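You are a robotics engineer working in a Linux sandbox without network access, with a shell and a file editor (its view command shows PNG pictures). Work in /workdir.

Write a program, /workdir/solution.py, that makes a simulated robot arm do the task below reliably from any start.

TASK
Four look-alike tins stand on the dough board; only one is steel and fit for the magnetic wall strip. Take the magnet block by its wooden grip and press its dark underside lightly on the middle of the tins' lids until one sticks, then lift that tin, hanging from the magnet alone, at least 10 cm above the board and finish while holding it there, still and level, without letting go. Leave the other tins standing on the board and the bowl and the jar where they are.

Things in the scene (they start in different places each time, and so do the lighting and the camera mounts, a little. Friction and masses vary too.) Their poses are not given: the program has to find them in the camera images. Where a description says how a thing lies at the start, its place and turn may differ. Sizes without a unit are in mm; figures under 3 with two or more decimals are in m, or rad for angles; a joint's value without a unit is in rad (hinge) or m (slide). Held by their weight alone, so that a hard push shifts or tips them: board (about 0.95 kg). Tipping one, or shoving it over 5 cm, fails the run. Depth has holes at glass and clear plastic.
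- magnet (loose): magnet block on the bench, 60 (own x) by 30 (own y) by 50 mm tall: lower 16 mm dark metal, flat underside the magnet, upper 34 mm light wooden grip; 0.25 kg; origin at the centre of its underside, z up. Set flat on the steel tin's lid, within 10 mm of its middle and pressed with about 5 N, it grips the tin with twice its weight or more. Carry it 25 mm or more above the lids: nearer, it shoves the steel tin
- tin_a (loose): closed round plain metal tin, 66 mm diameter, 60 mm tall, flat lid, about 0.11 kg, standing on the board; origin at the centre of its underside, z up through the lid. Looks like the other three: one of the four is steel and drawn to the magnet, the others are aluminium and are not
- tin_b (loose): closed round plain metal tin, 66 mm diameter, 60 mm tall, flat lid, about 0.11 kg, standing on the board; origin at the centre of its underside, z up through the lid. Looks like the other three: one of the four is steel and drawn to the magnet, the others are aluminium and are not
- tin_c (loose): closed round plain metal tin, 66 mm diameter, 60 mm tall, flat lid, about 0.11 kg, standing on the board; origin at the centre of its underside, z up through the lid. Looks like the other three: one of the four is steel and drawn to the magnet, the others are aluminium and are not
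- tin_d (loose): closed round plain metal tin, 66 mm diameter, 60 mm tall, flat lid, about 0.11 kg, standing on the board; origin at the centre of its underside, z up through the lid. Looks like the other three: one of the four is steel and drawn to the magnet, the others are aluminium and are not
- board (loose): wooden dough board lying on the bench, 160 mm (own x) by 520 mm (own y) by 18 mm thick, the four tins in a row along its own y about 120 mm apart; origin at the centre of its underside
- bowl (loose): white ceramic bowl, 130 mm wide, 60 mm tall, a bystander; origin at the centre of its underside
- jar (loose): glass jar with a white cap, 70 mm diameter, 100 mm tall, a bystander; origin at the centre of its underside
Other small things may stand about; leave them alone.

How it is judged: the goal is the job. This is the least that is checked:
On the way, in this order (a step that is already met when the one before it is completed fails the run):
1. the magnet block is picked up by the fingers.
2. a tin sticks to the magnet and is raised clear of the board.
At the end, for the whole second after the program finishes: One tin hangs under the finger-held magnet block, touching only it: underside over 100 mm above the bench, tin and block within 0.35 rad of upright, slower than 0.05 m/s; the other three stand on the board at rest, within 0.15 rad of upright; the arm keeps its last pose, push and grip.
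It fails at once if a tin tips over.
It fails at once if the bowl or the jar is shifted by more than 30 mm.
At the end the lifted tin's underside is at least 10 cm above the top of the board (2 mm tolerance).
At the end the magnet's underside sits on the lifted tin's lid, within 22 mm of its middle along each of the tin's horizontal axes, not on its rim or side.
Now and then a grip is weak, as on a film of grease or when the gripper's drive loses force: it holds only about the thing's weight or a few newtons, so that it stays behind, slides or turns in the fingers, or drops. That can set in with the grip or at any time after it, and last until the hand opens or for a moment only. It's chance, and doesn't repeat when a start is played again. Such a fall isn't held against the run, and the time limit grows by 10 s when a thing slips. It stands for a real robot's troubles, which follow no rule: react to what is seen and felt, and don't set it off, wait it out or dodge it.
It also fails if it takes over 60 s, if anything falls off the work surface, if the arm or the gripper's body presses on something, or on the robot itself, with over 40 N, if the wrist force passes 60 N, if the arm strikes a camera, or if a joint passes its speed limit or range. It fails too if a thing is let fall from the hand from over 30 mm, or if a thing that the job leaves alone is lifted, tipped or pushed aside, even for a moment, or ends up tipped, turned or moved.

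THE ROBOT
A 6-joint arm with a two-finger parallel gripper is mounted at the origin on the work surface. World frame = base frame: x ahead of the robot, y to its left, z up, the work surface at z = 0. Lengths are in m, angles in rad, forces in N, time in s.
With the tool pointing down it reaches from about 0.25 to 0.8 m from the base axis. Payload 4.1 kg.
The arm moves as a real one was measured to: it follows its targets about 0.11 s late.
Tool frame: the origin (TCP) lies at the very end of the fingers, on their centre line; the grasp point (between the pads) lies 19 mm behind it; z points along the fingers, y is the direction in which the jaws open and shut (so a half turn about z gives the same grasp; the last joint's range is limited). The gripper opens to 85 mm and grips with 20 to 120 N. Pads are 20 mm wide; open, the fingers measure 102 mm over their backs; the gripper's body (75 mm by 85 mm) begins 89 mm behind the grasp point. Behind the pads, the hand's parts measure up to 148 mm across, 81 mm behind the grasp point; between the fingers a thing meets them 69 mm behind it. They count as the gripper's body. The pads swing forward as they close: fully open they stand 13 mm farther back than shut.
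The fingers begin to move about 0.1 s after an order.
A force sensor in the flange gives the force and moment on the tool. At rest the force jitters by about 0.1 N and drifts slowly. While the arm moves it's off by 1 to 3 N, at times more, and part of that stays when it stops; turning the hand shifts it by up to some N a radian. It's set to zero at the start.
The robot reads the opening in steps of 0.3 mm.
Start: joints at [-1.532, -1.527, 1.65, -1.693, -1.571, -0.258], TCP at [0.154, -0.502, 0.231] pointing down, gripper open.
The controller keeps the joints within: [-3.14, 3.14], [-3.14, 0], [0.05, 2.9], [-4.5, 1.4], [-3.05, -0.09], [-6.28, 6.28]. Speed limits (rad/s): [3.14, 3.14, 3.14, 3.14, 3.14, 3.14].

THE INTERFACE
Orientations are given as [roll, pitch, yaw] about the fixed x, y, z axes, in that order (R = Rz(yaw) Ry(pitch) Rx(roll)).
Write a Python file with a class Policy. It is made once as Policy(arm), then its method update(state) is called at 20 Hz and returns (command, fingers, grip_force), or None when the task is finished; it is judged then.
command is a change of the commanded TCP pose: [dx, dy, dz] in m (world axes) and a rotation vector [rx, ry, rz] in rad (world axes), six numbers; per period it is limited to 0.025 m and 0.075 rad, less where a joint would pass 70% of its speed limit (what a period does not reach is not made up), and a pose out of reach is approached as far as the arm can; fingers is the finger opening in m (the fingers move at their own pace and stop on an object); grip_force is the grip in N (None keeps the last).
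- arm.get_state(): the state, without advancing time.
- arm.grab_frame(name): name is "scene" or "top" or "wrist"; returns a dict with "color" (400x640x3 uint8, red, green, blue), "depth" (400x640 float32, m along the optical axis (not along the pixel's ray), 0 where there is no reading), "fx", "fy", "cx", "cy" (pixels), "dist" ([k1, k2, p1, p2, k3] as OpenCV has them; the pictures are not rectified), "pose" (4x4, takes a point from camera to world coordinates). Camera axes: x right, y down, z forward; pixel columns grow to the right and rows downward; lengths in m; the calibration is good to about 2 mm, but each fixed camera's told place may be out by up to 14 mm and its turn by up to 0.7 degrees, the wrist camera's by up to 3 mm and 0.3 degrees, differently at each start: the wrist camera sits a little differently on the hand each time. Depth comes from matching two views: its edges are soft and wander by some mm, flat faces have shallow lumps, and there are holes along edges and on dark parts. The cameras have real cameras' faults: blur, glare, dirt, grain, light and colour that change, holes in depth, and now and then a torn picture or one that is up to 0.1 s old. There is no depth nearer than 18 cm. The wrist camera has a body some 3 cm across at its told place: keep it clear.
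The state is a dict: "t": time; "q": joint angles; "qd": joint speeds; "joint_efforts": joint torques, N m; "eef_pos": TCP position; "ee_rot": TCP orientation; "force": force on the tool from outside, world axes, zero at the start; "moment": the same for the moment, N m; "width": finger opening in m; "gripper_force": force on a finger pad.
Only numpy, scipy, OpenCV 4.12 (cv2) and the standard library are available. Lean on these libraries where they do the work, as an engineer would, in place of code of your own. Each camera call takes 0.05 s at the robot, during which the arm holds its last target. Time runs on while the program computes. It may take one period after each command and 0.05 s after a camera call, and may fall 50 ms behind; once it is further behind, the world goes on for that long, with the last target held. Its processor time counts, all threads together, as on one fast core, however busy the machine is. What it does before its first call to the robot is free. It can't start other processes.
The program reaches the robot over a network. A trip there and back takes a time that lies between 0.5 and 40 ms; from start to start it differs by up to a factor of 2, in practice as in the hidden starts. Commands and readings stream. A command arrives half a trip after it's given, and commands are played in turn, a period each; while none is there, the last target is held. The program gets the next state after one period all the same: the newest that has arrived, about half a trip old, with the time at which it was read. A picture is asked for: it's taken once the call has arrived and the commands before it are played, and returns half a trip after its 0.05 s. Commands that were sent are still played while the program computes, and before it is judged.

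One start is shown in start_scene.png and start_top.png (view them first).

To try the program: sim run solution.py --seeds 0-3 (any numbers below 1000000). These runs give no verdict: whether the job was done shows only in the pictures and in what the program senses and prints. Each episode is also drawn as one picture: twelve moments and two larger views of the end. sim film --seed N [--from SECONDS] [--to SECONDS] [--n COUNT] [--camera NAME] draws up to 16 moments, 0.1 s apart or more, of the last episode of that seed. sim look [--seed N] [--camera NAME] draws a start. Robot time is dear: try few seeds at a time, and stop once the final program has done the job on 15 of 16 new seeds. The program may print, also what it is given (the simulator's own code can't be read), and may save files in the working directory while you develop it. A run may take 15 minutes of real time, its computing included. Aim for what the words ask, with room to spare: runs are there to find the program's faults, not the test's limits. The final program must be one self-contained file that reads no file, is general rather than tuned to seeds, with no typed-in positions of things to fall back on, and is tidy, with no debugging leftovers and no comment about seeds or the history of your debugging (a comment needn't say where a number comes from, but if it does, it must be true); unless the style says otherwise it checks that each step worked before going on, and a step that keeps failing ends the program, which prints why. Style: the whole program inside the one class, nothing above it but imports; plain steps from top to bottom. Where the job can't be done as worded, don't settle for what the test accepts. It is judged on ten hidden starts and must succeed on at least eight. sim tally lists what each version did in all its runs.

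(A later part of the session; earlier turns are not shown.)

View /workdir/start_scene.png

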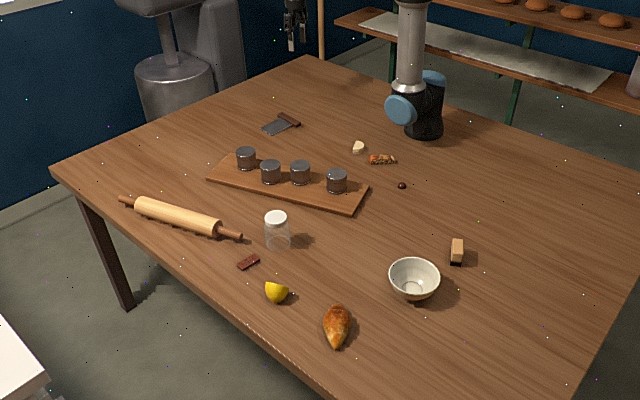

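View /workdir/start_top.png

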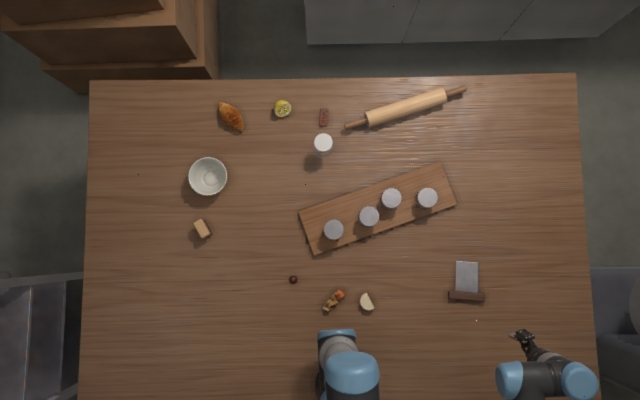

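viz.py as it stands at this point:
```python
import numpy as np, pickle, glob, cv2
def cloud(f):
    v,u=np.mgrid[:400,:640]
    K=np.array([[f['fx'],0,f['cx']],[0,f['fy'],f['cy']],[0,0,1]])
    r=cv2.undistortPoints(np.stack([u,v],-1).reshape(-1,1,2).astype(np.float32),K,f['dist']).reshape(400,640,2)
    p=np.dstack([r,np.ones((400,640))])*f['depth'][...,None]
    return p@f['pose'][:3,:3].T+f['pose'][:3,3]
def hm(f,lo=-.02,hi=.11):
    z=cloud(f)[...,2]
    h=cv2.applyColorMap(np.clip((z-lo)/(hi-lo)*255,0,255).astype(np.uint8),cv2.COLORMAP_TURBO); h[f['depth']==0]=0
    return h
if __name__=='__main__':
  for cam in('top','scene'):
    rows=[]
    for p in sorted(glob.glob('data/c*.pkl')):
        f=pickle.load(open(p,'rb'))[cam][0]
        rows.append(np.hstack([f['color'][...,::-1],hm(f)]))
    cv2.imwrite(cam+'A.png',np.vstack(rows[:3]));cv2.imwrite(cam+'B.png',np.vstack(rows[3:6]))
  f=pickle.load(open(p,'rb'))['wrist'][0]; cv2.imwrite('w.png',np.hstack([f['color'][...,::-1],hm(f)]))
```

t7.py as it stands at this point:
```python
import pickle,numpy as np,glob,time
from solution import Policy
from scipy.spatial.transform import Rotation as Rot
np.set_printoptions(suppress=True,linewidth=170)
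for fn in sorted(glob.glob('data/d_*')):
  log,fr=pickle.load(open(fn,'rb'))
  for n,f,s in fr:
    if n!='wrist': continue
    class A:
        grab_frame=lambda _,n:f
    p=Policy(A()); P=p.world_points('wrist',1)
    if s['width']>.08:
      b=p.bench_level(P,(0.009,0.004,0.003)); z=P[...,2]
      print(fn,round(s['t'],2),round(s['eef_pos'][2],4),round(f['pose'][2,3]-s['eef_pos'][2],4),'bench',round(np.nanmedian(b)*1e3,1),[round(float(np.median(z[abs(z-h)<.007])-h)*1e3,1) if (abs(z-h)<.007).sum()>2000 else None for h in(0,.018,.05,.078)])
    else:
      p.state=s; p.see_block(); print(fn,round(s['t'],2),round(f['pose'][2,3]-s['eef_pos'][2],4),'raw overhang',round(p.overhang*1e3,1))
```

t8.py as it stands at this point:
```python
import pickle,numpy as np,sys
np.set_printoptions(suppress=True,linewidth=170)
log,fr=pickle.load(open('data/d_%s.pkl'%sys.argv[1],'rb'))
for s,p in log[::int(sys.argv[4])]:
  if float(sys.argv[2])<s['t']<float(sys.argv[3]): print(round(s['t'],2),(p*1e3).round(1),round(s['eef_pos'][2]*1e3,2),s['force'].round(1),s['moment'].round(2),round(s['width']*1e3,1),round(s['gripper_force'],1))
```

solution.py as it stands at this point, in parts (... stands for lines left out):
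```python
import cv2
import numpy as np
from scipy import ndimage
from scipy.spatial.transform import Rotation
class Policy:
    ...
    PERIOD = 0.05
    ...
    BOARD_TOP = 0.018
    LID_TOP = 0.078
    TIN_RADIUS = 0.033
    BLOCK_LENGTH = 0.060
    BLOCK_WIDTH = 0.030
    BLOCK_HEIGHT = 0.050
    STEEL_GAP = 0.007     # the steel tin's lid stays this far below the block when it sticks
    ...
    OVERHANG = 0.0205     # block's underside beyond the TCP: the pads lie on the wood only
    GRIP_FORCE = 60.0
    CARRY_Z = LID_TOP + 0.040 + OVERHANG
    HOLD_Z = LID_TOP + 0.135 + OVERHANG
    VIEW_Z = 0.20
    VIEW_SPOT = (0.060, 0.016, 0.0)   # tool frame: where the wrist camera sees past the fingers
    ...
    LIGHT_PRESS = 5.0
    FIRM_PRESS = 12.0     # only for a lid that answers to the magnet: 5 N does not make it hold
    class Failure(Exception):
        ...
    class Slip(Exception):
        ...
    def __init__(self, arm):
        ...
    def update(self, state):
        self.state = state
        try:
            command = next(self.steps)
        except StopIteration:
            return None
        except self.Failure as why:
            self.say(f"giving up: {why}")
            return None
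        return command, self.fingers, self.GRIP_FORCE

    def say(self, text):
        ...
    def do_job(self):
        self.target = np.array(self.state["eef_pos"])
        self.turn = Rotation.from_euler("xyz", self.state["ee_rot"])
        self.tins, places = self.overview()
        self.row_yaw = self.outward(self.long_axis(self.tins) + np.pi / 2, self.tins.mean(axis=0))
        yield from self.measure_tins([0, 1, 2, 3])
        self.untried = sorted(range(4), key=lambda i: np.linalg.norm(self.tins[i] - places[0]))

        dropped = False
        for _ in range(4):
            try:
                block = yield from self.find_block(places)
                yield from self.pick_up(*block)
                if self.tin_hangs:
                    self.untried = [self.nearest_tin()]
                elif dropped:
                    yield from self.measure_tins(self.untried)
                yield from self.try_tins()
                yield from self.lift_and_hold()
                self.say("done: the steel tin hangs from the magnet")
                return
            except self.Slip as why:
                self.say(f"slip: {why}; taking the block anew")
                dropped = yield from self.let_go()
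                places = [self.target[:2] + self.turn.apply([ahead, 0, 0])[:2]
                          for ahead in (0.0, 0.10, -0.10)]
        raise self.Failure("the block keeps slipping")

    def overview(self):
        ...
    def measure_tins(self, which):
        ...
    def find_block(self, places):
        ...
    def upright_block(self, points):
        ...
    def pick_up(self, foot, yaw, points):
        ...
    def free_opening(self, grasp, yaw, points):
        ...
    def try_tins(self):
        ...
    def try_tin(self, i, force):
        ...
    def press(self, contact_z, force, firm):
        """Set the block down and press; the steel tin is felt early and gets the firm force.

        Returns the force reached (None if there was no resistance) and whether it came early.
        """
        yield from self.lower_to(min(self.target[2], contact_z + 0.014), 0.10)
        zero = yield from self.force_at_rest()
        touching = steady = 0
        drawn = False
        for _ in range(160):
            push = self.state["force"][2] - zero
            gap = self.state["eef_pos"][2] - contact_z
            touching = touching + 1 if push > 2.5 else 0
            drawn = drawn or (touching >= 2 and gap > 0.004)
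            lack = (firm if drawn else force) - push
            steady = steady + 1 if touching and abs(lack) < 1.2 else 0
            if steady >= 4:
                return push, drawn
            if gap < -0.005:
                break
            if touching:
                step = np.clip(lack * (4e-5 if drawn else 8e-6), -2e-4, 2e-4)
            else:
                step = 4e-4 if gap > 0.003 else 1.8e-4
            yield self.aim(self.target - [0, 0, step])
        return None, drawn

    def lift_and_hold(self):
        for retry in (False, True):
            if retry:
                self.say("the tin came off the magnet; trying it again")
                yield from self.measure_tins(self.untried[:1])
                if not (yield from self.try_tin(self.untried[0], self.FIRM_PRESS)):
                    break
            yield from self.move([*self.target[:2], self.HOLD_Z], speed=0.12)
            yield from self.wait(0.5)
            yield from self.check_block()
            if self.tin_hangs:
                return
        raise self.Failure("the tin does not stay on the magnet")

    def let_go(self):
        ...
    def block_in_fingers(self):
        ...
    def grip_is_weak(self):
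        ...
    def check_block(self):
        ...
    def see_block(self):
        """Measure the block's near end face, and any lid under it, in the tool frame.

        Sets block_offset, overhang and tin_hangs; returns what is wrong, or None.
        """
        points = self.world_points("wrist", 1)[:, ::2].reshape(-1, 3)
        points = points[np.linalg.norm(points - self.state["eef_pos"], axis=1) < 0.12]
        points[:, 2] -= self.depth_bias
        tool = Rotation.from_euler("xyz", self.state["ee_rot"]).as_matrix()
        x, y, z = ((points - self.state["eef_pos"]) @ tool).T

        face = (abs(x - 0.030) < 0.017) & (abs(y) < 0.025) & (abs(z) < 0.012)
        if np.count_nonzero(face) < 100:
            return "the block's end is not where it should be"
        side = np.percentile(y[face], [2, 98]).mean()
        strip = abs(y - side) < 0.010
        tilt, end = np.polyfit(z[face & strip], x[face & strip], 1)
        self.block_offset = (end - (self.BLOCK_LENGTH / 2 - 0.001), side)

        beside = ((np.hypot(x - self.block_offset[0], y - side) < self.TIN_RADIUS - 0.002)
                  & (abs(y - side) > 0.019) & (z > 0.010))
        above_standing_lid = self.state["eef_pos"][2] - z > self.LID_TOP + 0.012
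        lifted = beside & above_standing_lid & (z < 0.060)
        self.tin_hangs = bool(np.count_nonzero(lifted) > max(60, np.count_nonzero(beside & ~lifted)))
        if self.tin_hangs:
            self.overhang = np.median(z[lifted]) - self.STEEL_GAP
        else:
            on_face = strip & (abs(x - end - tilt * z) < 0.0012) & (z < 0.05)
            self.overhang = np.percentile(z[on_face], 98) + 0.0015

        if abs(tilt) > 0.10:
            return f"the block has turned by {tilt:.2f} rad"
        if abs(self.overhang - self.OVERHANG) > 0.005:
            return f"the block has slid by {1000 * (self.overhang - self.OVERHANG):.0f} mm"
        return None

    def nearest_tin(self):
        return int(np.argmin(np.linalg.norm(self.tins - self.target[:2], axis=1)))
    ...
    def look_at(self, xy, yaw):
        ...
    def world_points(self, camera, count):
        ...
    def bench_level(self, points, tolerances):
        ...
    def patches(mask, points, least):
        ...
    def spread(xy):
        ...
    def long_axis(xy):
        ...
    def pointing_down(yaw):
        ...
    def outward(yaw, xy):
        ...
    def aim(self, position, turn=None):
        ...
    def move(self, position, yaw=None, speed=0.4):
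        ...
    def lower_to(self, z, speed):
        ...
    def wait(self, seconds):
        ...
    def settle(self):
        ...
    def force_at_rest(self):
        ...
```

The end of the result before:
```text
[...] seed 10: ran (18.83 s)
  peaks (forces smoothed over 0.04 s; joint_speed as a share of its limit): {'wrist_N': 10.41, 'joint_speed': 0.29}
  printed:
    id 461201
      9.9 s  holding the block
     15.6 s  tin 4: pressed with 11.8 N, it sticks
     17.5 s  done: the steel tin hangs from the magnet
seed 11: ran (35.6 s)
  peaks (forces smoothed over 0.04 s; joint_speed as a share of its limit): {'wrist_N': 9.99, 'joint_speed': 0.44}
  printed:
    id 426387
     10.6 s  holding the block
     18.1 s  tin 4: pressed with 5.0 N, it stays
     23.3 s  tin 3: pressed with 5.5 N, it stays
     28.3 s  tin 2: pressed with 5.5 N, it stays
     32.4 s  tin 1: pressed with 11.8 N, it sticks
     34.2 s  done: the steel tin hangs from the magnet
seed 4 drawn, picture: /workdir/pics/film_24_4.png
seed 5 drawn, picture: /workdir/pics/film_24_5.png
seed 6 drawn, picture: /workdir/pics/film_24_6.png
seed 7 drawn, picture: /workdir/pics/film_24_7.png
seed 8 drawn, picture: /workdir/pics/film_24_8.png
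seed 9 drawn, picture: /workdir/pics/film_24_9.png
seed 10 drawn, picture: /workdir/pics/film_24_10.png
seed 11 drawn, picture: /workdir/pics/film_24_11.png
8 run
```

```bash
cd /workdir; python3 t8.py 422331 8 29 4; cat > t9.py <<'E'
import pickle,numpy as np,cv2,sys
from viz import hm
log,fr=pickle.load(open('data/d_%s.pkl'%sys.argv[1],'rb'))
ims=[]
for n,f,s in fr:
    if n=='wrist' and float(sys.argv[2])<s['t']<float(sys.argv[3]):
        c=f['color'][...,::-1].copy(); cv2.putText(c,'%.1f'%s['t'],(5,25),0,.8,(0,255,0),2)
        ims.append(cv2.resize(np.hstack([c,hm(f,-.02,.16)]),None,fx=.65,fy=.65))
if len(ims)%2: ims.append(ims[0]*0)
cv2.imwrite('w.png',np.vstack([np.hstack(ims[i:i+2]) for i in range(0,len(ims),2)]))
E
python3 t9.py 422331 9 29
```

View /workdir/w.png

```text
8.07 [470.8 274.1  20.5] 20.94 [ 2.6 -0.4  5.4] [0.05 0.08 0.02] 27.2 59.8
8.28 [470.8 274.1  21. ] 20.95 [ 2.9 -0.2  5.4] [0.04 0.08 0.01] 27.2 59.8
8.47 [470.8 274.1  31.8] 22.57 [ 3.  -0.8 -3.3] [-0.05 -0.1   0.02] 27.2 59.3
8.68 [470.8 274.1  54.4] 36.22 [ 3.6 -1.  -3.4] [-0.04 -0.11  0.03] 27.2 59.3
8.88 [470.8 274.1  83.2] 60.54 [ 3.7 -0.8 -2.4] [-0.04 -0.12  0.02] 27.2 59.3
9.07 [470.8 274.1 111.1] 89.5 [ 3.3 -1.5 -2.3] [-0.06 -0.1   0.03] 27.2 59.3
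9.28 [470.8 274.1 131.2] 115.95 [ 3.3 -1.8 -2.9] [-0.06 -0.13  0.  ] 27.2 59.3
9.47 [470.8 274.1 138.5] 133.32 [ 3.8 -1.1 -1.4] [-0.05 -0.11  0.04] 27.2 59.3
9.68 [470.8 274.1 138.5] 138.15 [ 4.1 -1.2 -2.6] [-0.05 -0.14  0.03] 27.2 59.3
9.93 [481.5 267.8 138.5] 138.29 [ 2.6 -0.  -2.5] [0.04 0.02 0.02] 27.2 59.3
10.12 [510.9 250.8 138.5] 138.36 [ 1.6 -0.4 -1.9] [0.01 0.04 0.02] 27.2 59.3
10.32 [551.  227.4 138.5] 138.39 [ 1.9 -0.6 -3.3] [ 0.01 -0.02  0.01] 27.2 59.3
10.53 [591.1 204.1 138.5] 138.37 [ 1.9 -0.7 -3.5] [-0.03 -0.1   0.01] 27.2 59.3
10.72 [620.5 187.  138.5] 138.28 [ 1.9 -1.1 -3.2] [-0.07 -0.15  0.02] 27.2 59.3
10.93 [631.2 180.7 138.5] 138.15 [ 3.1 -0.9 -3.3] [-0.1  -0.21  0.  ] 27.2 59.3
11.12 [631.2 180.7 138.5] 138.12 [ 2.  -0.9 -2.3] [-0.04 -0.09  0.02] 27.2 59.3
11.38 [631.2 180.7 125.2] 136.4 [ 1.5  0.1 -0.9] [-0.03 -0.05  0.  ] 27.2 59.3
11.57 [631.2 180.7 116.7] 121.48 [ 2.5 -1.  -3.7] [-0.03 -0.1   0.03] 27.2 59.3
11.78 [631.2 180.7 116.7] 116.46 [ 3.2 -0.9 -2.4] [-0.04 -0.11  0.01] 27.2 59.3
11.97 [631.2 180.7 115.9] 116.39 [ 3.6 -0.9 -2.2] [-0.07 -0.11  0.01] 27.0 59.3
12.18 [631.2 180.7 114.3] 115.21 [ 3.  -0.2 -2. ] [-0.03 -0.12 -0.01] 26.2 66.3
12.38 [631.2 180.7 112.7] 113.64 [ 2.8 -0.5 -1.4] [-0.01 -0.09  0.01] 26.2 66.3
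12.57 [631.2 180.7 111.1] 112.05 [ 2.6 -0.4 -2. ] [-0.02 -0.08  0.01] 26.2 66.3
12.78 [631.2 180.7 109.5] 110.44 [ 2.6 -1.1 -1.7] [-0.06 -0.07  0.02] 26.2 66.3
12.97 [631.2 180.7 107.9] 108.84 [ 2.4 -1.1 -1.6] [-0.04 -0.07  0.  ] 26.2 66.3
13.18 [631.2 180.7 106.3] 107.24 [ 2.4 -0.7 -1.9] [-0.04 -0.07 -0.01] 26.2 66.3
13.38 [631.2 180.7 105.9] 106.38 [ 0.9 -0.7  6.8] [-0.19  0.59  0.01] 26.2 67.2
13.57 [631.2 180.7 106. ] 106.39 [ 1.2 -0.8  5.7] [-0.18  0.52  0.  ] 26.2 67.2
13.78 [631.2 180.7 106.1] 106.4 [ 1.6 -0.5  4.9] [-0.17  0.39 -0.02] 26.2 67.1
13.97 [631.2 180.7 106.1] 106.42 [ 2.  -0.4  4.3] [-0.15  0.3  -0.  ] 26.2 67.1
14.18 [631.2 180.7 106.6] 106.42 [ 2.5 -0.5  3.9] [-0.13  0.24  0.  ] 26.2 67.0
14.38 [631.2 180.7 116.6] 108.09 [ 2.7 -0.7 -2.3] [-0.02 -0.07  0.01] 26.2 66.4
14.57 [631.2 180.7 131.5] 119.84 [ 2.4 -1.3 -2.5] [-0.05 -0.09  0.01] 26.2 66.4
14.78 [631.2 180.7 138.5] 133.51 [ 2.7 -1.7 -2.2] [-0.06 -0.09  0.02] 26.2 66.4
14.97 [631.2 180.7 138.5] 138.11 [ 3.  -1.6 -3. ] [-0.04 -0.1   0.01] 26.2 66.4
15.33 [631.2 180.7 138.5] 138.23 [ 2.9 -2.  -3.1] [-0.06 -0.09  0.02] 26.2 66.4
15.53 [631.2 180.7 137.4] 138.23 [ 2.7 -1.9 -3.2] [-0.06 -0.1   0.03] 26.2 66.4
15.78 [631.2 180.7 122.8] 133.6 [ 2.  -1.7 -0.8] [-0.07 -0.07  0.01] 26.2 66.4
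15.98 [631.2 180.7 121.6] 122.2 [ 1.9 -0.8 -3.6] [-0.04 -0.06  0.01] 26.2 66.4
16.18 [631.2 180.7 121.6] 121.37 [ 2.1 -0.8 -2.2] [-0.03 -0.07  0.01] 26.2 66.4
16.38 [631.2 180.7 120. ] 120.96 [ 2.1 -1.2 -2.2] [-0.04 -0.06  0.02] 26.2 66.4
16.58 [631.2 180.7 118.4] 119.41 [ 2.9 -0.7 -2.4] [-0.03 -0.1   0.01] 26.2 66.4
16.78 [631.2 180.7 116.8] 117.81 [ 2.6 -1.2 -1.9] [-0.04 -0.07  0.01] 26.2 66.4
16.98 [631.2 180.7 115.2] 116.21 [ 1.7 -1.3 -1.6] [-0.05 -0.04  0.01] 26.2 66.4
17.18 [631.2 180.7 113.6] 114.61 [ 1.6 -0.9 -1.8] [-0.06 -0.04  0.01] 26.2 66.4
17.38 [631.2 180.7 112. ] 113.01 [ 2.6 -0.5 -1.6] [-0.04 -0.09  0.01] 26.2 66.4
17.58 [631.2 180.7 110.4] 111.41 [ 2.9 -0.2 -2. ] [-0.03 -0.08  0.01] 26.2 66.4
17.78 [631.2 180.7 109.5] 109.88 [ 3.  -0.7 -2.2] [-0.03 -0.07  0.01] 26.2 66.4
17.98 [631.2 180.7 108.8] 109.07 [ 2.9 -0.7 -1.9] [-0.02 -0.08  0.  ] 26.2 66.4
18.18 [631.2 180.7 108.1] 108.34 [ 2.6 -1.5 -1.6] [-0.05 -0.09  0.02] 26.2 66.4
18.38 [631.2 180.7 107.3] 107.63 [ 3.3 -1.5 -2.1] [-0.07 -0.11  0.01] 26.2 66.4
18.58 [631.2 180.7 106.6] 106.9 [ 2.9 -1.6 -2. ] [-0.05 -0.1   0.02] 26.2 66.4
18.78 [631.2 180.7 106.3] 106.45 [ 1.4 -1.7  2.2] [-0.18  0.29  0.02] 26.2 66.8
18.98 [631.2 180.7 106.3] 106.45 [ 1.3 -1.8  2.4] [-0.18  0.32  0.02] 26.2 66.9
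19.18 [631.2 180.7 106.4] 106.45 [ 1.3 -1.3  1.8] [-0.15  0.25  0.02] 26.2 66.9
19.38 [631.2 180.7 106.4] 106.46 [ 1.6 -1.7  1.7] [-0.12  0.21  0.02] 26.2 66.9
19.58 [631.2 180.7 106.4] 106.4 [ 2.4 -1.1  0.4] [-0.03 -0.07  0.02] 41.9 0.0
19.78 [631.2 180.7 107.8] 106.4 [ 2.3 -0.8  0.7] [-0.02 -0.07  0.02] 41.9 0.0
19.98 [631.2 180.7 136.6] 112.63 [ 3.  -1.1 -2. ] [-0.06 -0.11  0.02] 41.9 0.0
20.18 [631.2 180.7 179.8] 146.74 [ 2.5 -1.4 -0.3] [-0.05 -0.05  0.02] 41.9 0.0
20.38 [631.2 180.7 200. ] 186.38 [ 2.8 -0.2  0.7] [-0.01 -0.07 -0.01] 41.9 0.0
20.58 [618.5 193.7 200. ] 199.59 [ 3.  -2.6 -0.1] [-0.16 -0.17  0.01] 48.1 0.0
20.78 [595.3 217.5 200. ] 199.91 [ 2.6 -2.   0.6] [-0.07 -0.1   0.04] 77.9 0.0
20.98 [587.8 225.1 200. ] 200.1 [ 2.2 -0.2 -0. ] [0.07 0.02 0.02] 85.1 0.0
21.18 [588.5 224.4 199.2] 200.08 [ 2.  -1.1  0.9] [-0.05 -0.06  0.01] 85.1 0.0
21.49 [603.9 208.7 182.8] 196.46 [1.2 0.7 0.9] [0.06 0.01 0.01] 71.7 0.0
21.69 [624.8 187.2 160.3] 177.35 [ 2.2 -1.3  0.7] [-0.07 -0.07  0.03] 61.9 0.0
21.89 [631.2 180.7 153.5] 157.64 [ 2.7 -1.2 -0.3] [-0.13 -0.16  0.02] 61.9 0.0
22.09 [631.2 180.7 152.6] 153.5 [ 3.  -0.5  0.1] [-0.03 -0.11  0.02] 61.9 0.0
22.29 [631.2 180.7 133.1] 149.19 [ 2.8 -1.1  0.9] [-0.02 -0.07  0.  ] 61.9 0.0
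22.49 [631.2 180.7 106.6] 126.6 [ 2.7 -0.6  0.9] [-0.04 -0.07  0.02] 61.9 0.0
22.69 [631.2 180.7  98.5] 103.44 [ 2.9 -1.1 -0.8] [-0.04 -0.09  0.02] 61.9 0.0
22.89 [631.2 180.7  98.5] 98.56 [ 2.9 -1.4  0.5] [-0.04 -0.09  0.02] 61.9 0.0
23.09 [631.2 180.7  98.5] 98.5 [ 2.7 -1.2  0.5] [-0.04 -0.08  0.  ] 48.6 0.0
23.29 [631.2 180.7  98.5] 98.94 [ 2.4 -0.8  5. ] [ 0.   -0.09  0.01] 27.0 60.9
23.49 [631.2 180.7  98.5] 98.83 [ 2.6 -0.9 -0.1] [ 0.04 -0.15  0.03] 29.3 18.1
23.69 [631.2 180.7  98.5] 98.69 [ 2.7 -1.   1.9] [ 0.03 -0.13  0.01] 29.3 17.3
23.89 [631.2 180.7  98.5] 98.52 [ 2.2 -0.8  0.8] [-0.04 -0.07  0.01] 42.1 0.0
24.09 [631.2 180.7  98.5] 98.5 [ 1.9 -0.9  1. ] [-0.03 -0.05  0.02] 43.2 0.0
24.29 [631.2 180.7 111.3] 99.07 [ 2.6 -0.8 -0.3] [-0.03 -0.08 -0.  ] 43.2 0.0
24.49 [631.2 180.7 155.4] 120.51 [ 3.  -0.6 -2. ] [-0.03 -0.1   0.02] 43.2 0.0
24.69 [631.2 180.7 194.2] 165.61 [ 2.9  0.1 -0. ] [-0.02 -0.07  0.03] 43.2 0.0
24.89 [627.7 184.2 200. ] 196.61 [ 2.5 -0.9  0.7] [-0.06 -0.11  0.  ] 43.2 0.0
25.09 [606.3 206.  200. ] 199.83 [ 3.8 -2.  -0.3] [-0.12 -0.18  0.02] 64.2 0.0
25.29 [588.5 224.1 200. ] 200.01 [ 2.4 -0.8  0.4] [-0.   -0.02  0.02] 85.1 0.0
25.49 [587.6 225.  200. ] 200.18 [ 2.4 -1.  -0.2] [-0.   -0.04  0.04] 85.1 0.0
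25.79 [594.  218.5 193.2] 199.71 [ 2.5 -0.4  0.5] [ 0.02 -0.03  0.01] 85.1 0.0
25.99 [615.  197.2 170.7] 188.43 [ 0.8 -0.1  1.4] [ 0.03 -0.01  0.01] 61.9 0.0
26.19 [630.4 181.5 154.3] 166.08 [ 2.9 -1.2 -1. ] [-0.09 -0.13  0.  ] 61.9 0.0
26.39 [631.2 180.8 153.5] 154.05 [ 1.7 -0.9 -0.7] [-0.06 -0.09  0.01] 61.9 0.0
26.59 [631.2 180.8 145.4] 153.13 [ 2.  -0.7  0.9] [-0.02 -0.06 -0.01] 61.9 0.0
26.79 [631.2 180.8 118.9] 139.72 [ 2.1 -0.8  1.4] [-0.04 -0.05  0.01] 61.9 0.0
26.99 [631.2 180.8  99.4] 113.32 [ 2.8 -0.5  0.1] [-0.02 -0.09  0.03] 61.9 0.0
27.19 [631.2 180.8  98.5] 99.28 [ 2.7 -0.4  0.6] [-0.03 -0.08  0.01] 61.9 0.0
27.39 [631.2 180.8  98.5] 98.51 [ 2.8 -0.8  1.5] [-0.04 -0.07  0.02] 61.9 0.0
27.59 [631.2 180.8  98.5] 98.5 [ 2.8 -0.8  1.5] [-0.04 -0.09 -0.  ] 33.7 0.0
27.79 [631.2 180.8  98.5] 98.95 [ 3.  -0.9  5. ] [ 0.01 -0.09  0.02] 27.0 60.9
27.99 [631.2 180.8 108.5] 99.16 [ 2.  -1.4 -2.3] [-0.06 -0.06  0.02] 27.0 60.3
28.19 [631.2 180.8 133.8] 114.47 [ 2.6 -0.7 -3.4] [-0.05 -0.11  0.02] 27.0 60.3
28.39 [631.2 180.8 138.5] 135.58 [ 2.2 -1.7 -0.7] [-0.05 -0.06  0.02] 27.0 60.3
28.59 [631.1 180.8 138.5] 138.21 [ 2.6 -1.6 -2.7] [-0.07 -0.09  0.02] 27.0 60.3
28.85 [631.1 180.8 138.5] 138.22 [ 2.4 -1.7 -3.1] [-0.06 -0.07  0.01] 27.0 60.3
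```

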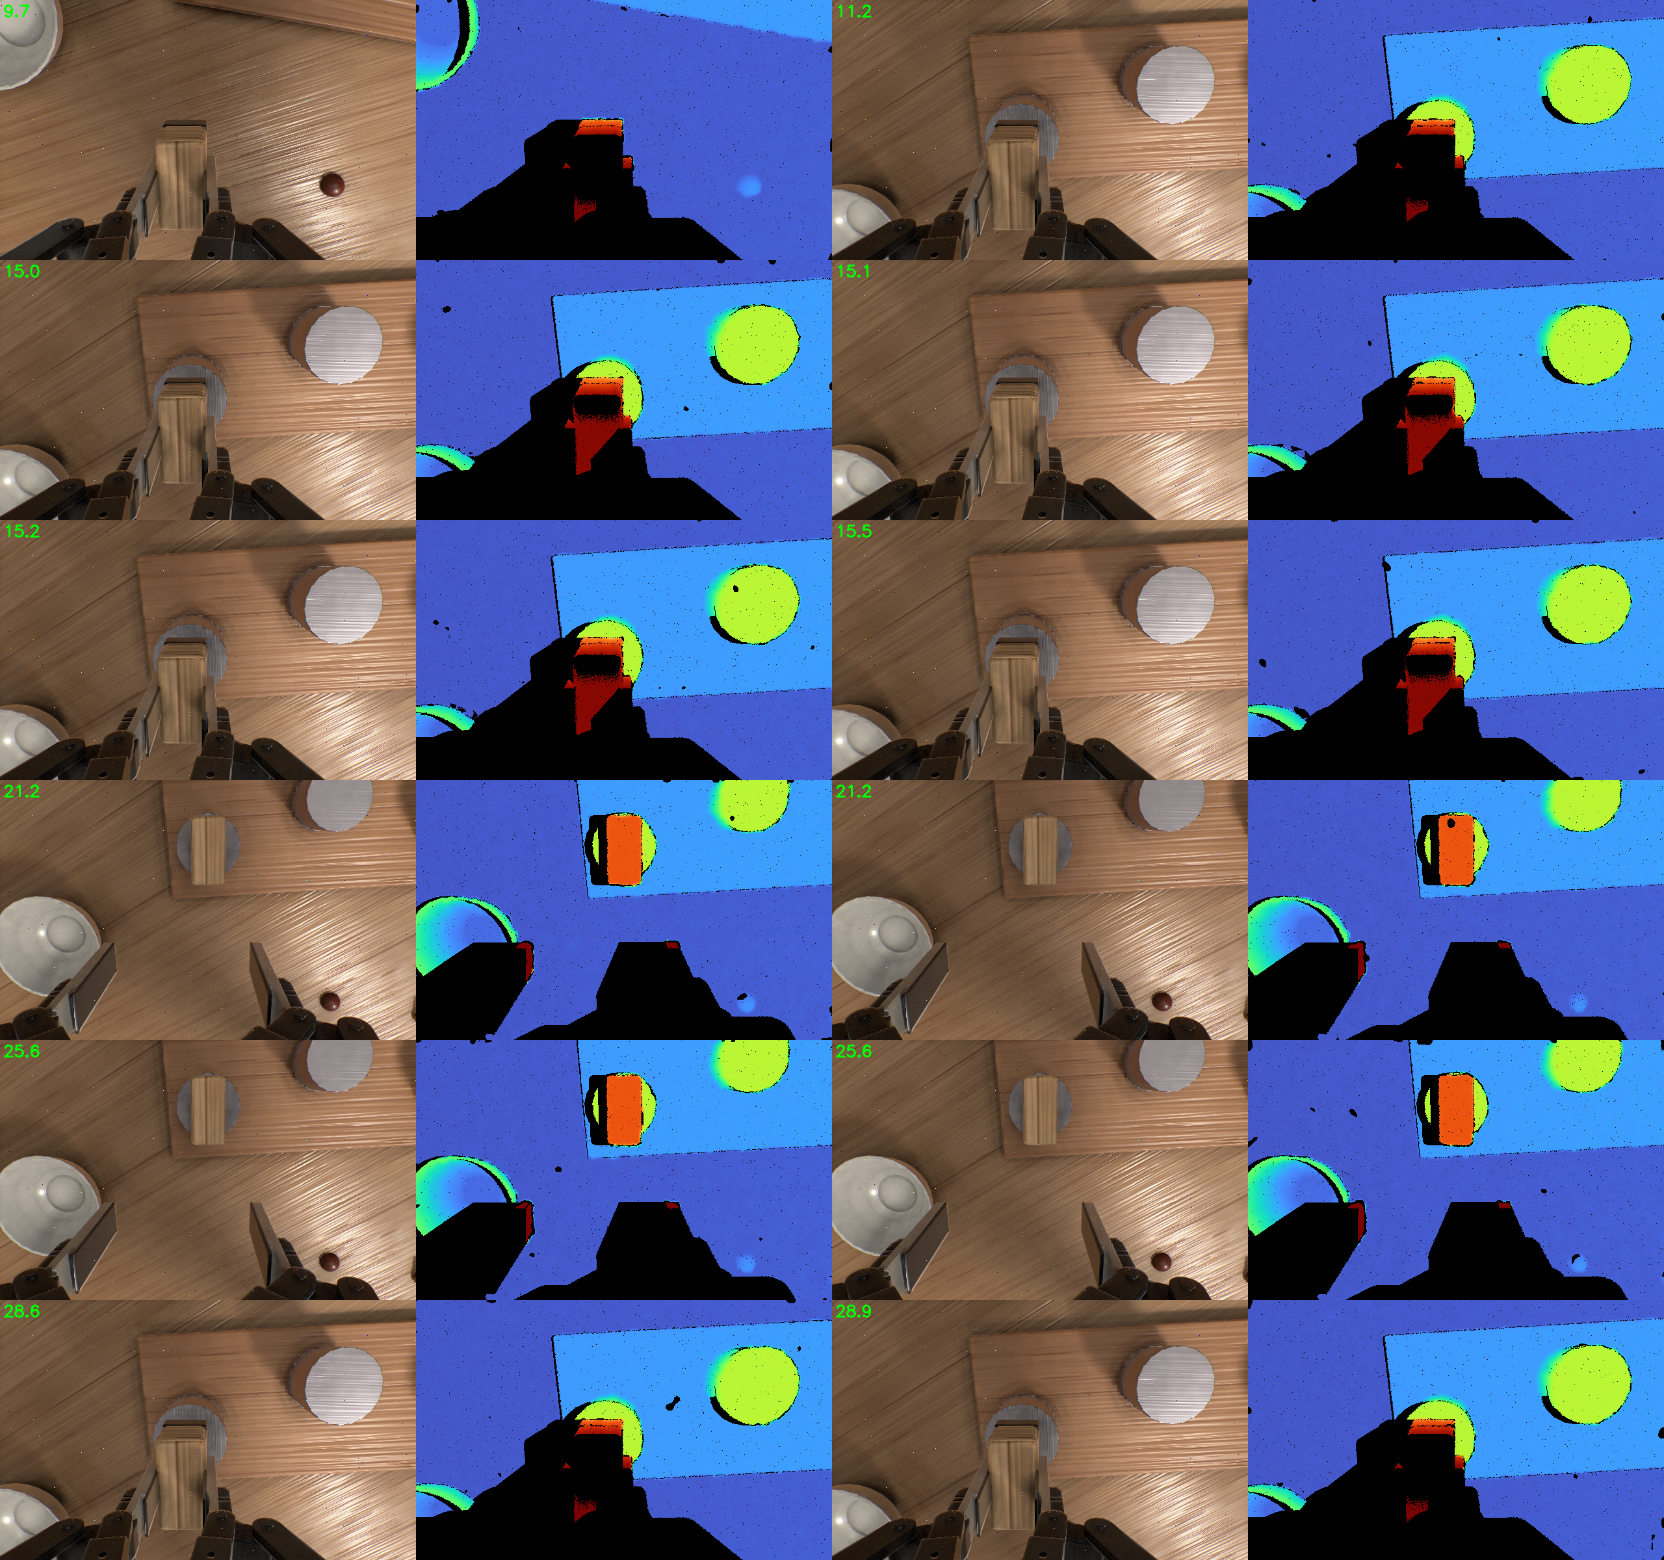

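```bash
cd /workdir; cat > t7.py <<'E'
import pickle,numpy as np,glob,time
from solution import Policy
from scipy.spatial.transform import Rotation as Rot
for fn in sorted(glob.glob('data/d_*')):
  log,fr=pickle.load(open(fn,'rb')); bias=0; out=[]
  for n,f,s in fr:
    if n!='wrist': continue
    class A:
        grab_frame=lambda _,n:f
    p=Policy(A()); P=p.world_points('wrist',1)
    if s['width']>.08: bias=np.nanmedian(p.bench_level(P,(0.009,0.004,0.003)))
    else:
      p.state=s; p.depth_bias=bias; p.see_block(); P=P[:,::2].reshape(-1,3); P[:,2]-=bias
      x,y,z=((P-s['eef_pos'])@Rot.from_euler('xyz',s['ee_rot']).as_matrix()).T
      m=(abs(x+.005)<.021)&(abs(y)<.010)&(z>-.045)&(z<0)
      out.append('%.1f/%s(%d)'%(p.overhang*1e3,'%.1f'%(np.median(z[m])*1e3+50) if m.any() else '-',m.sum()))
  print(fn[7:13],round(bias*1e3,1),' '.join(out))
E
python3 t7.py
```

```text
414419 1.3 20.8/-(0) 19.8/-(0) 21.4/-(0) 21.3/-(0)
419634 -0.4 19.2/21.1(7) 20.0/21.0(10) 20.4/20.8(8) 20.2/21.1(9) 18.6/20.8(6) 19.8/20.8(2) 20.8/21.1(9) 20.6/21.2(7)
422331 -1.4 20.0/22.1(168) 24.7/22.2(174) 31.2/29.3(1296) 27.6/29.3(1282) 26.4/29.3(1300) 29.7/29.2(1290) 21.8/22.0(153) 21.1/22.0(167) 20.7/21.9(156) 21.7/21.9(149) 21.3/21.9(161) 21.2/22.0(155)
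426387 -1.0 21.2/21.5(211) 20.9/21.5(213) 22.1/21.5(208) 20.0/21.5(219) 19.9/21.5(206) 19.7/21.6(210) 22.3/21.5(207) 20.1/21.5(216) 21.0/21.6(208) 21.0/21.6(216)
433741 -2.1 20.3/20.9(78) 21.0/21.0(85) 23.0/21.1(92) 22.1/20.9(82) 22.6/21.2(84) 21.0/21.1(80) 20.6/21.1(78) 21.5/21.0(78) 20.7/21.0(72) 20.6/20.8(77)
438076 -2.0 22.5/24.8(699) 24.6/24.6(700) 24.1/24.6(693) 24.2/24.5(694)
439218 0.4 17.9/21.4(11) 19.7/21.6(13) 18.1/21.5(9) 19.0/21.1(8) 20.9/21.4(11) 20.9/21.5(8)
447034 0.7 18.4/-(0) 21.2/21.2(20) 20.8/21.4(21) 22.4/21.3(25) 19.4/21.3(21) 21.6/21.3(23) 20.8/21.4(16) 20.7/21.2(20)
450175 1.3 20.6/-(0) 21.4/-(0) 20.9/-(0) 20.8/-(0)
455564 1.4 23.6/22.4(2) 22.9/22.7(2) 21.4/22.5(2) 21.4/-(0)
457370 1.7 19.7/-(0) 19.0/-(0) 18.6/-(0) 20.4/-(0) 20.8/-(0) 20.8/-(0)
461201 -0.8 20.0/21.9(117) 22.8/21.9(127) 21.1/21.9(118) 21.2/22.1(126)
```

```bash
cd /workdir; python3 - <<'E'
s=open('solution.py').read()
def r(a,b):
    global s
    assert s.count(a)==1,a
    s=s.replace(a,b)
r('''        """Measure the block's near end face, and any lid under it, in the tool frame.
''','''        """Measure the block's top and near end, and any lid under it, in the tool frame.
''')
r("""        face = (abs(x - 0.030)""","""        # Seated as taken, the top may be too near for depth; it shows as soon as the block slides out.
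        top = (abs(x + 0.005) < 0.021) & (abs(y) < 0.010) & (z > -0.045) & (z < 0.005)
        self.overhang = self.OVERHANG
        if np.count_nonzero(top) > 30:
            self.overhang = np.median(z[top]) + self.BLOCK_HEIGHT
        if abs(self.overhang - self.OVERHANG) > 0.006:
            return f"the block has slid by {1000 * (self.overhang - self.OVERHANG):.0f} mm"

        face = (abs(x - 0.030)""")
r("""        self.block_offset = (end -""","""        if abs(tilt) > 0.10:
            return f"the block has turned by {tilt:.2f} rad"
        self.block_offset = (end -""")
a=s.index("        if self.tin_hangs:\n            self.overhang = np.median(z[lifted])"); b=s.index("        return None\n\n    def nearest_tin")
s=s[:a]+s[b:]
r("4e-4 if gap > 0.003","4e-4 if gap > 0.0025")
open('solution.py','w').write(s)
E
cat > droptail.py <<'E'

Base2=Policy
class Policy(Base2):
    t0=None; until=None
    def say(s,text):
        super().say(text)
        when=PLAN[s.id]
        if s.t0 is None and when[0] in text: s.t0=s.state['t']+when[1]
    def update(s,st):
        r=super().update(st)
        if r is not None and s.t0 is not None and s.t0<=st['t']<s.t0+.3:
            if s.until is None: s.until=1; print('  DROP',round(st['t'],2),st['eef_pos'].round(3))
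            return r[0],.033,20
        return r
PLAN={414419:('holding',.6),455564:('sticks',.7),457370:('stays',.4),461201:('holding',1.1),439218:('holding',1.5),450175:('sticks',1.5)}
E
cat solution.py devtail.py droptail.py > drop.py; sim run drop.py --seeds 6-10;  sim run drop.py --seeds 3
```

```text
seed 6: ran (21.24 s)
  peaks (forces smoothed over 0.04 s; joint_speed as a share of its limit): {'wrist_N': 6.81, 'joint_speed': 0.27}
  printed:
    id 457370
     10.0 s  holding the block
     16.0 s  tin 4: pressed with 5.7 N, it stays
      DROP 16.43 [0.502 0.114 0.138]
     16.9 s  slip: the block has left the fingers; taking the block anew
     19.8 s  giving up: there is no room for the fingers beside the block
seed 7: ran (20.26 s)
  peaks (forces smoothed over 0.04 s; joint_speed as a share of its limit): {'wrist_N': 7.05, 'joint_speed': 0.28}
  printed:
    id 414419
     10.1 s  holding the block
      DROP 10.72 [0.518 0.308 0.138]
     11.2 s  slip: the block has left the fingers; taking the block anew
     18.9 s  giving up: the block is not to be seen standing upright
seed 8: ran (27.85 s)
  peaks (forces smoothed over 0.04 s; joint_speed as a share of its limit): {'wrist_N': 11.96, 'joint_speed': 0.23}
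  printed:
    id 455564
     10.0 s  holding the block
     15.2 s  tin 4: pressed with 11.9 N, it sticks
      DROP 15.88 [0.569 0.145 0.176]
     16.4 s  slip: the block has left the fingers; taking the block anew
         see 20.8 [ 1.5 -0.8] 24.7 True None
     20.8 s  holding the block
         see 21.2 [ 1.4 -0.8] 24.7 True None
         see 24.6 [ 1.5 -1. ] 24.7 True None
     24.6 s  tin 4: pressed with 5.8 N, it sticks
         see 26.5 [ 1.6 -0.8] 24.8 True None
     26.5 s  done: the steel tin hangs from the magnet
seed 9: ran (20.73 s)
  peaks (forces smoothed over 0.04 s; joint_speed as a share of its limit): {'wrist_N': 7.07, 'joint_speed': 0.42}
  printed:
    id 439218
     11.1 s  holding the block
      DROP 12.63 [0.461 0.254 0.138]
     13.2 s  slip: the block has left the fingers; taking the block anew
     19.3 s  giving up: the block is not to be seen standing upright
seed 10: stopped at 60.00 s: out of time (60.0 s)
  peaks (forces smoothed over 0.04 s; joint_speed as a share of its limit): {'wrist_N': 9.37, 'joint_speed': 0.37}
  printed:
    id 461201
      9.9 s  holding the block
      DROP 10.97 [0.527 0.237 0.138]
     11.5 s  slip: the block has left the fingers; taking the block anew
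     21.5 s  holding the block
     30.7 s  tin 4: pressed with 5.4 N, it stays
     36.0 s  tin 3: pressed with 5.5 N, it stays
     42.0 s  tin 2: pressed with 5.8 N, it stays
     47.6 s  tin 1: pressed with 5.7 N, it stays
     52.7 s  tin 1: pressed with 11.2 N, it stays
     58.8 s  tin 2: pressed with 11.1 N, it stays
seed 6 drawn, picture: /workdir/pics/film_29_6.png
seed 7 drawn, picture: /workdir/pics/film_29_7.png
seed 8 drawn, picture: /workdir/pics/film_29_8.png
seed 9 drawn, picture: /workdir/pics/film_29_9.png
seed 10 drawn, picture: /workdir/pics/film_29_10.png
5 run
seed 3: ran (28.94 s)
  peaks (forces smoothed over 0.04 s; joint_speed as a share of its limit): {'wrist_N': 9.64, 'joint_speed': 0.43}
  printed:
    id 450175
      9.5 s  holding the block
     14.6 s  tin 4: pressed with 11.8 N, it sticks
      DROP 16.07 [0.506 0.056 0.233]
     16.4 s  slip: the grip has lost its force; taking the block anew
     21.0 s  holding the block
     25.7 s  tin 4: pressed with 5.6 N, it sticks
     27.6 s  done: the steel tin hangs from the magnet
seed 3 drawn, picture: /workdir/pics/film_30_3.png
1 run
```

```bash
cd /workdir; python3 - <<'E'
import pickle,numpy as np,cv2
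from viz import hm
ims=[]
for id,t0,t1 in((457370,17,30),(414419,11.3,30),(439218,13.3,30),(461201,11.6,22),(455564,16.5,21)):
  log,fr=pickle.load(open('data/d_%s.pkl'%id,'rb')) if id!=461201 else (0,[])
  k=0;last=0
  for n,f,s in fr:
    if n=='wrist' and t0<s['t']<t1 and s['t']!=last and k<2:
        last=s['t'];k+=1
        c=f['color'][...,::-1].copy(); cv2.putText(c,'%d %.1f'%(id,s['t']),(5,25),0,.8,(0,255,0),2)
        ims.append(cv2.resize(np.hstack([c,hm(f,-.02,.16)]),None,fx=.7,fy=.7))
if len(ims)%2: ims.append(ims[0]*0)
cv2.imwrite('w.png',np.vstack([np.hstack(ims[i:i+2]) for i in range(0,len(ims),2)]))
E
sim film --seed 10 --from 10.8 --to 31 --n 16 --camera wrist
```

View /workdir/w.png

View /workdir/pics/film_29_10.png

```text
picture: /workdir/pics/part_1_10.png
```

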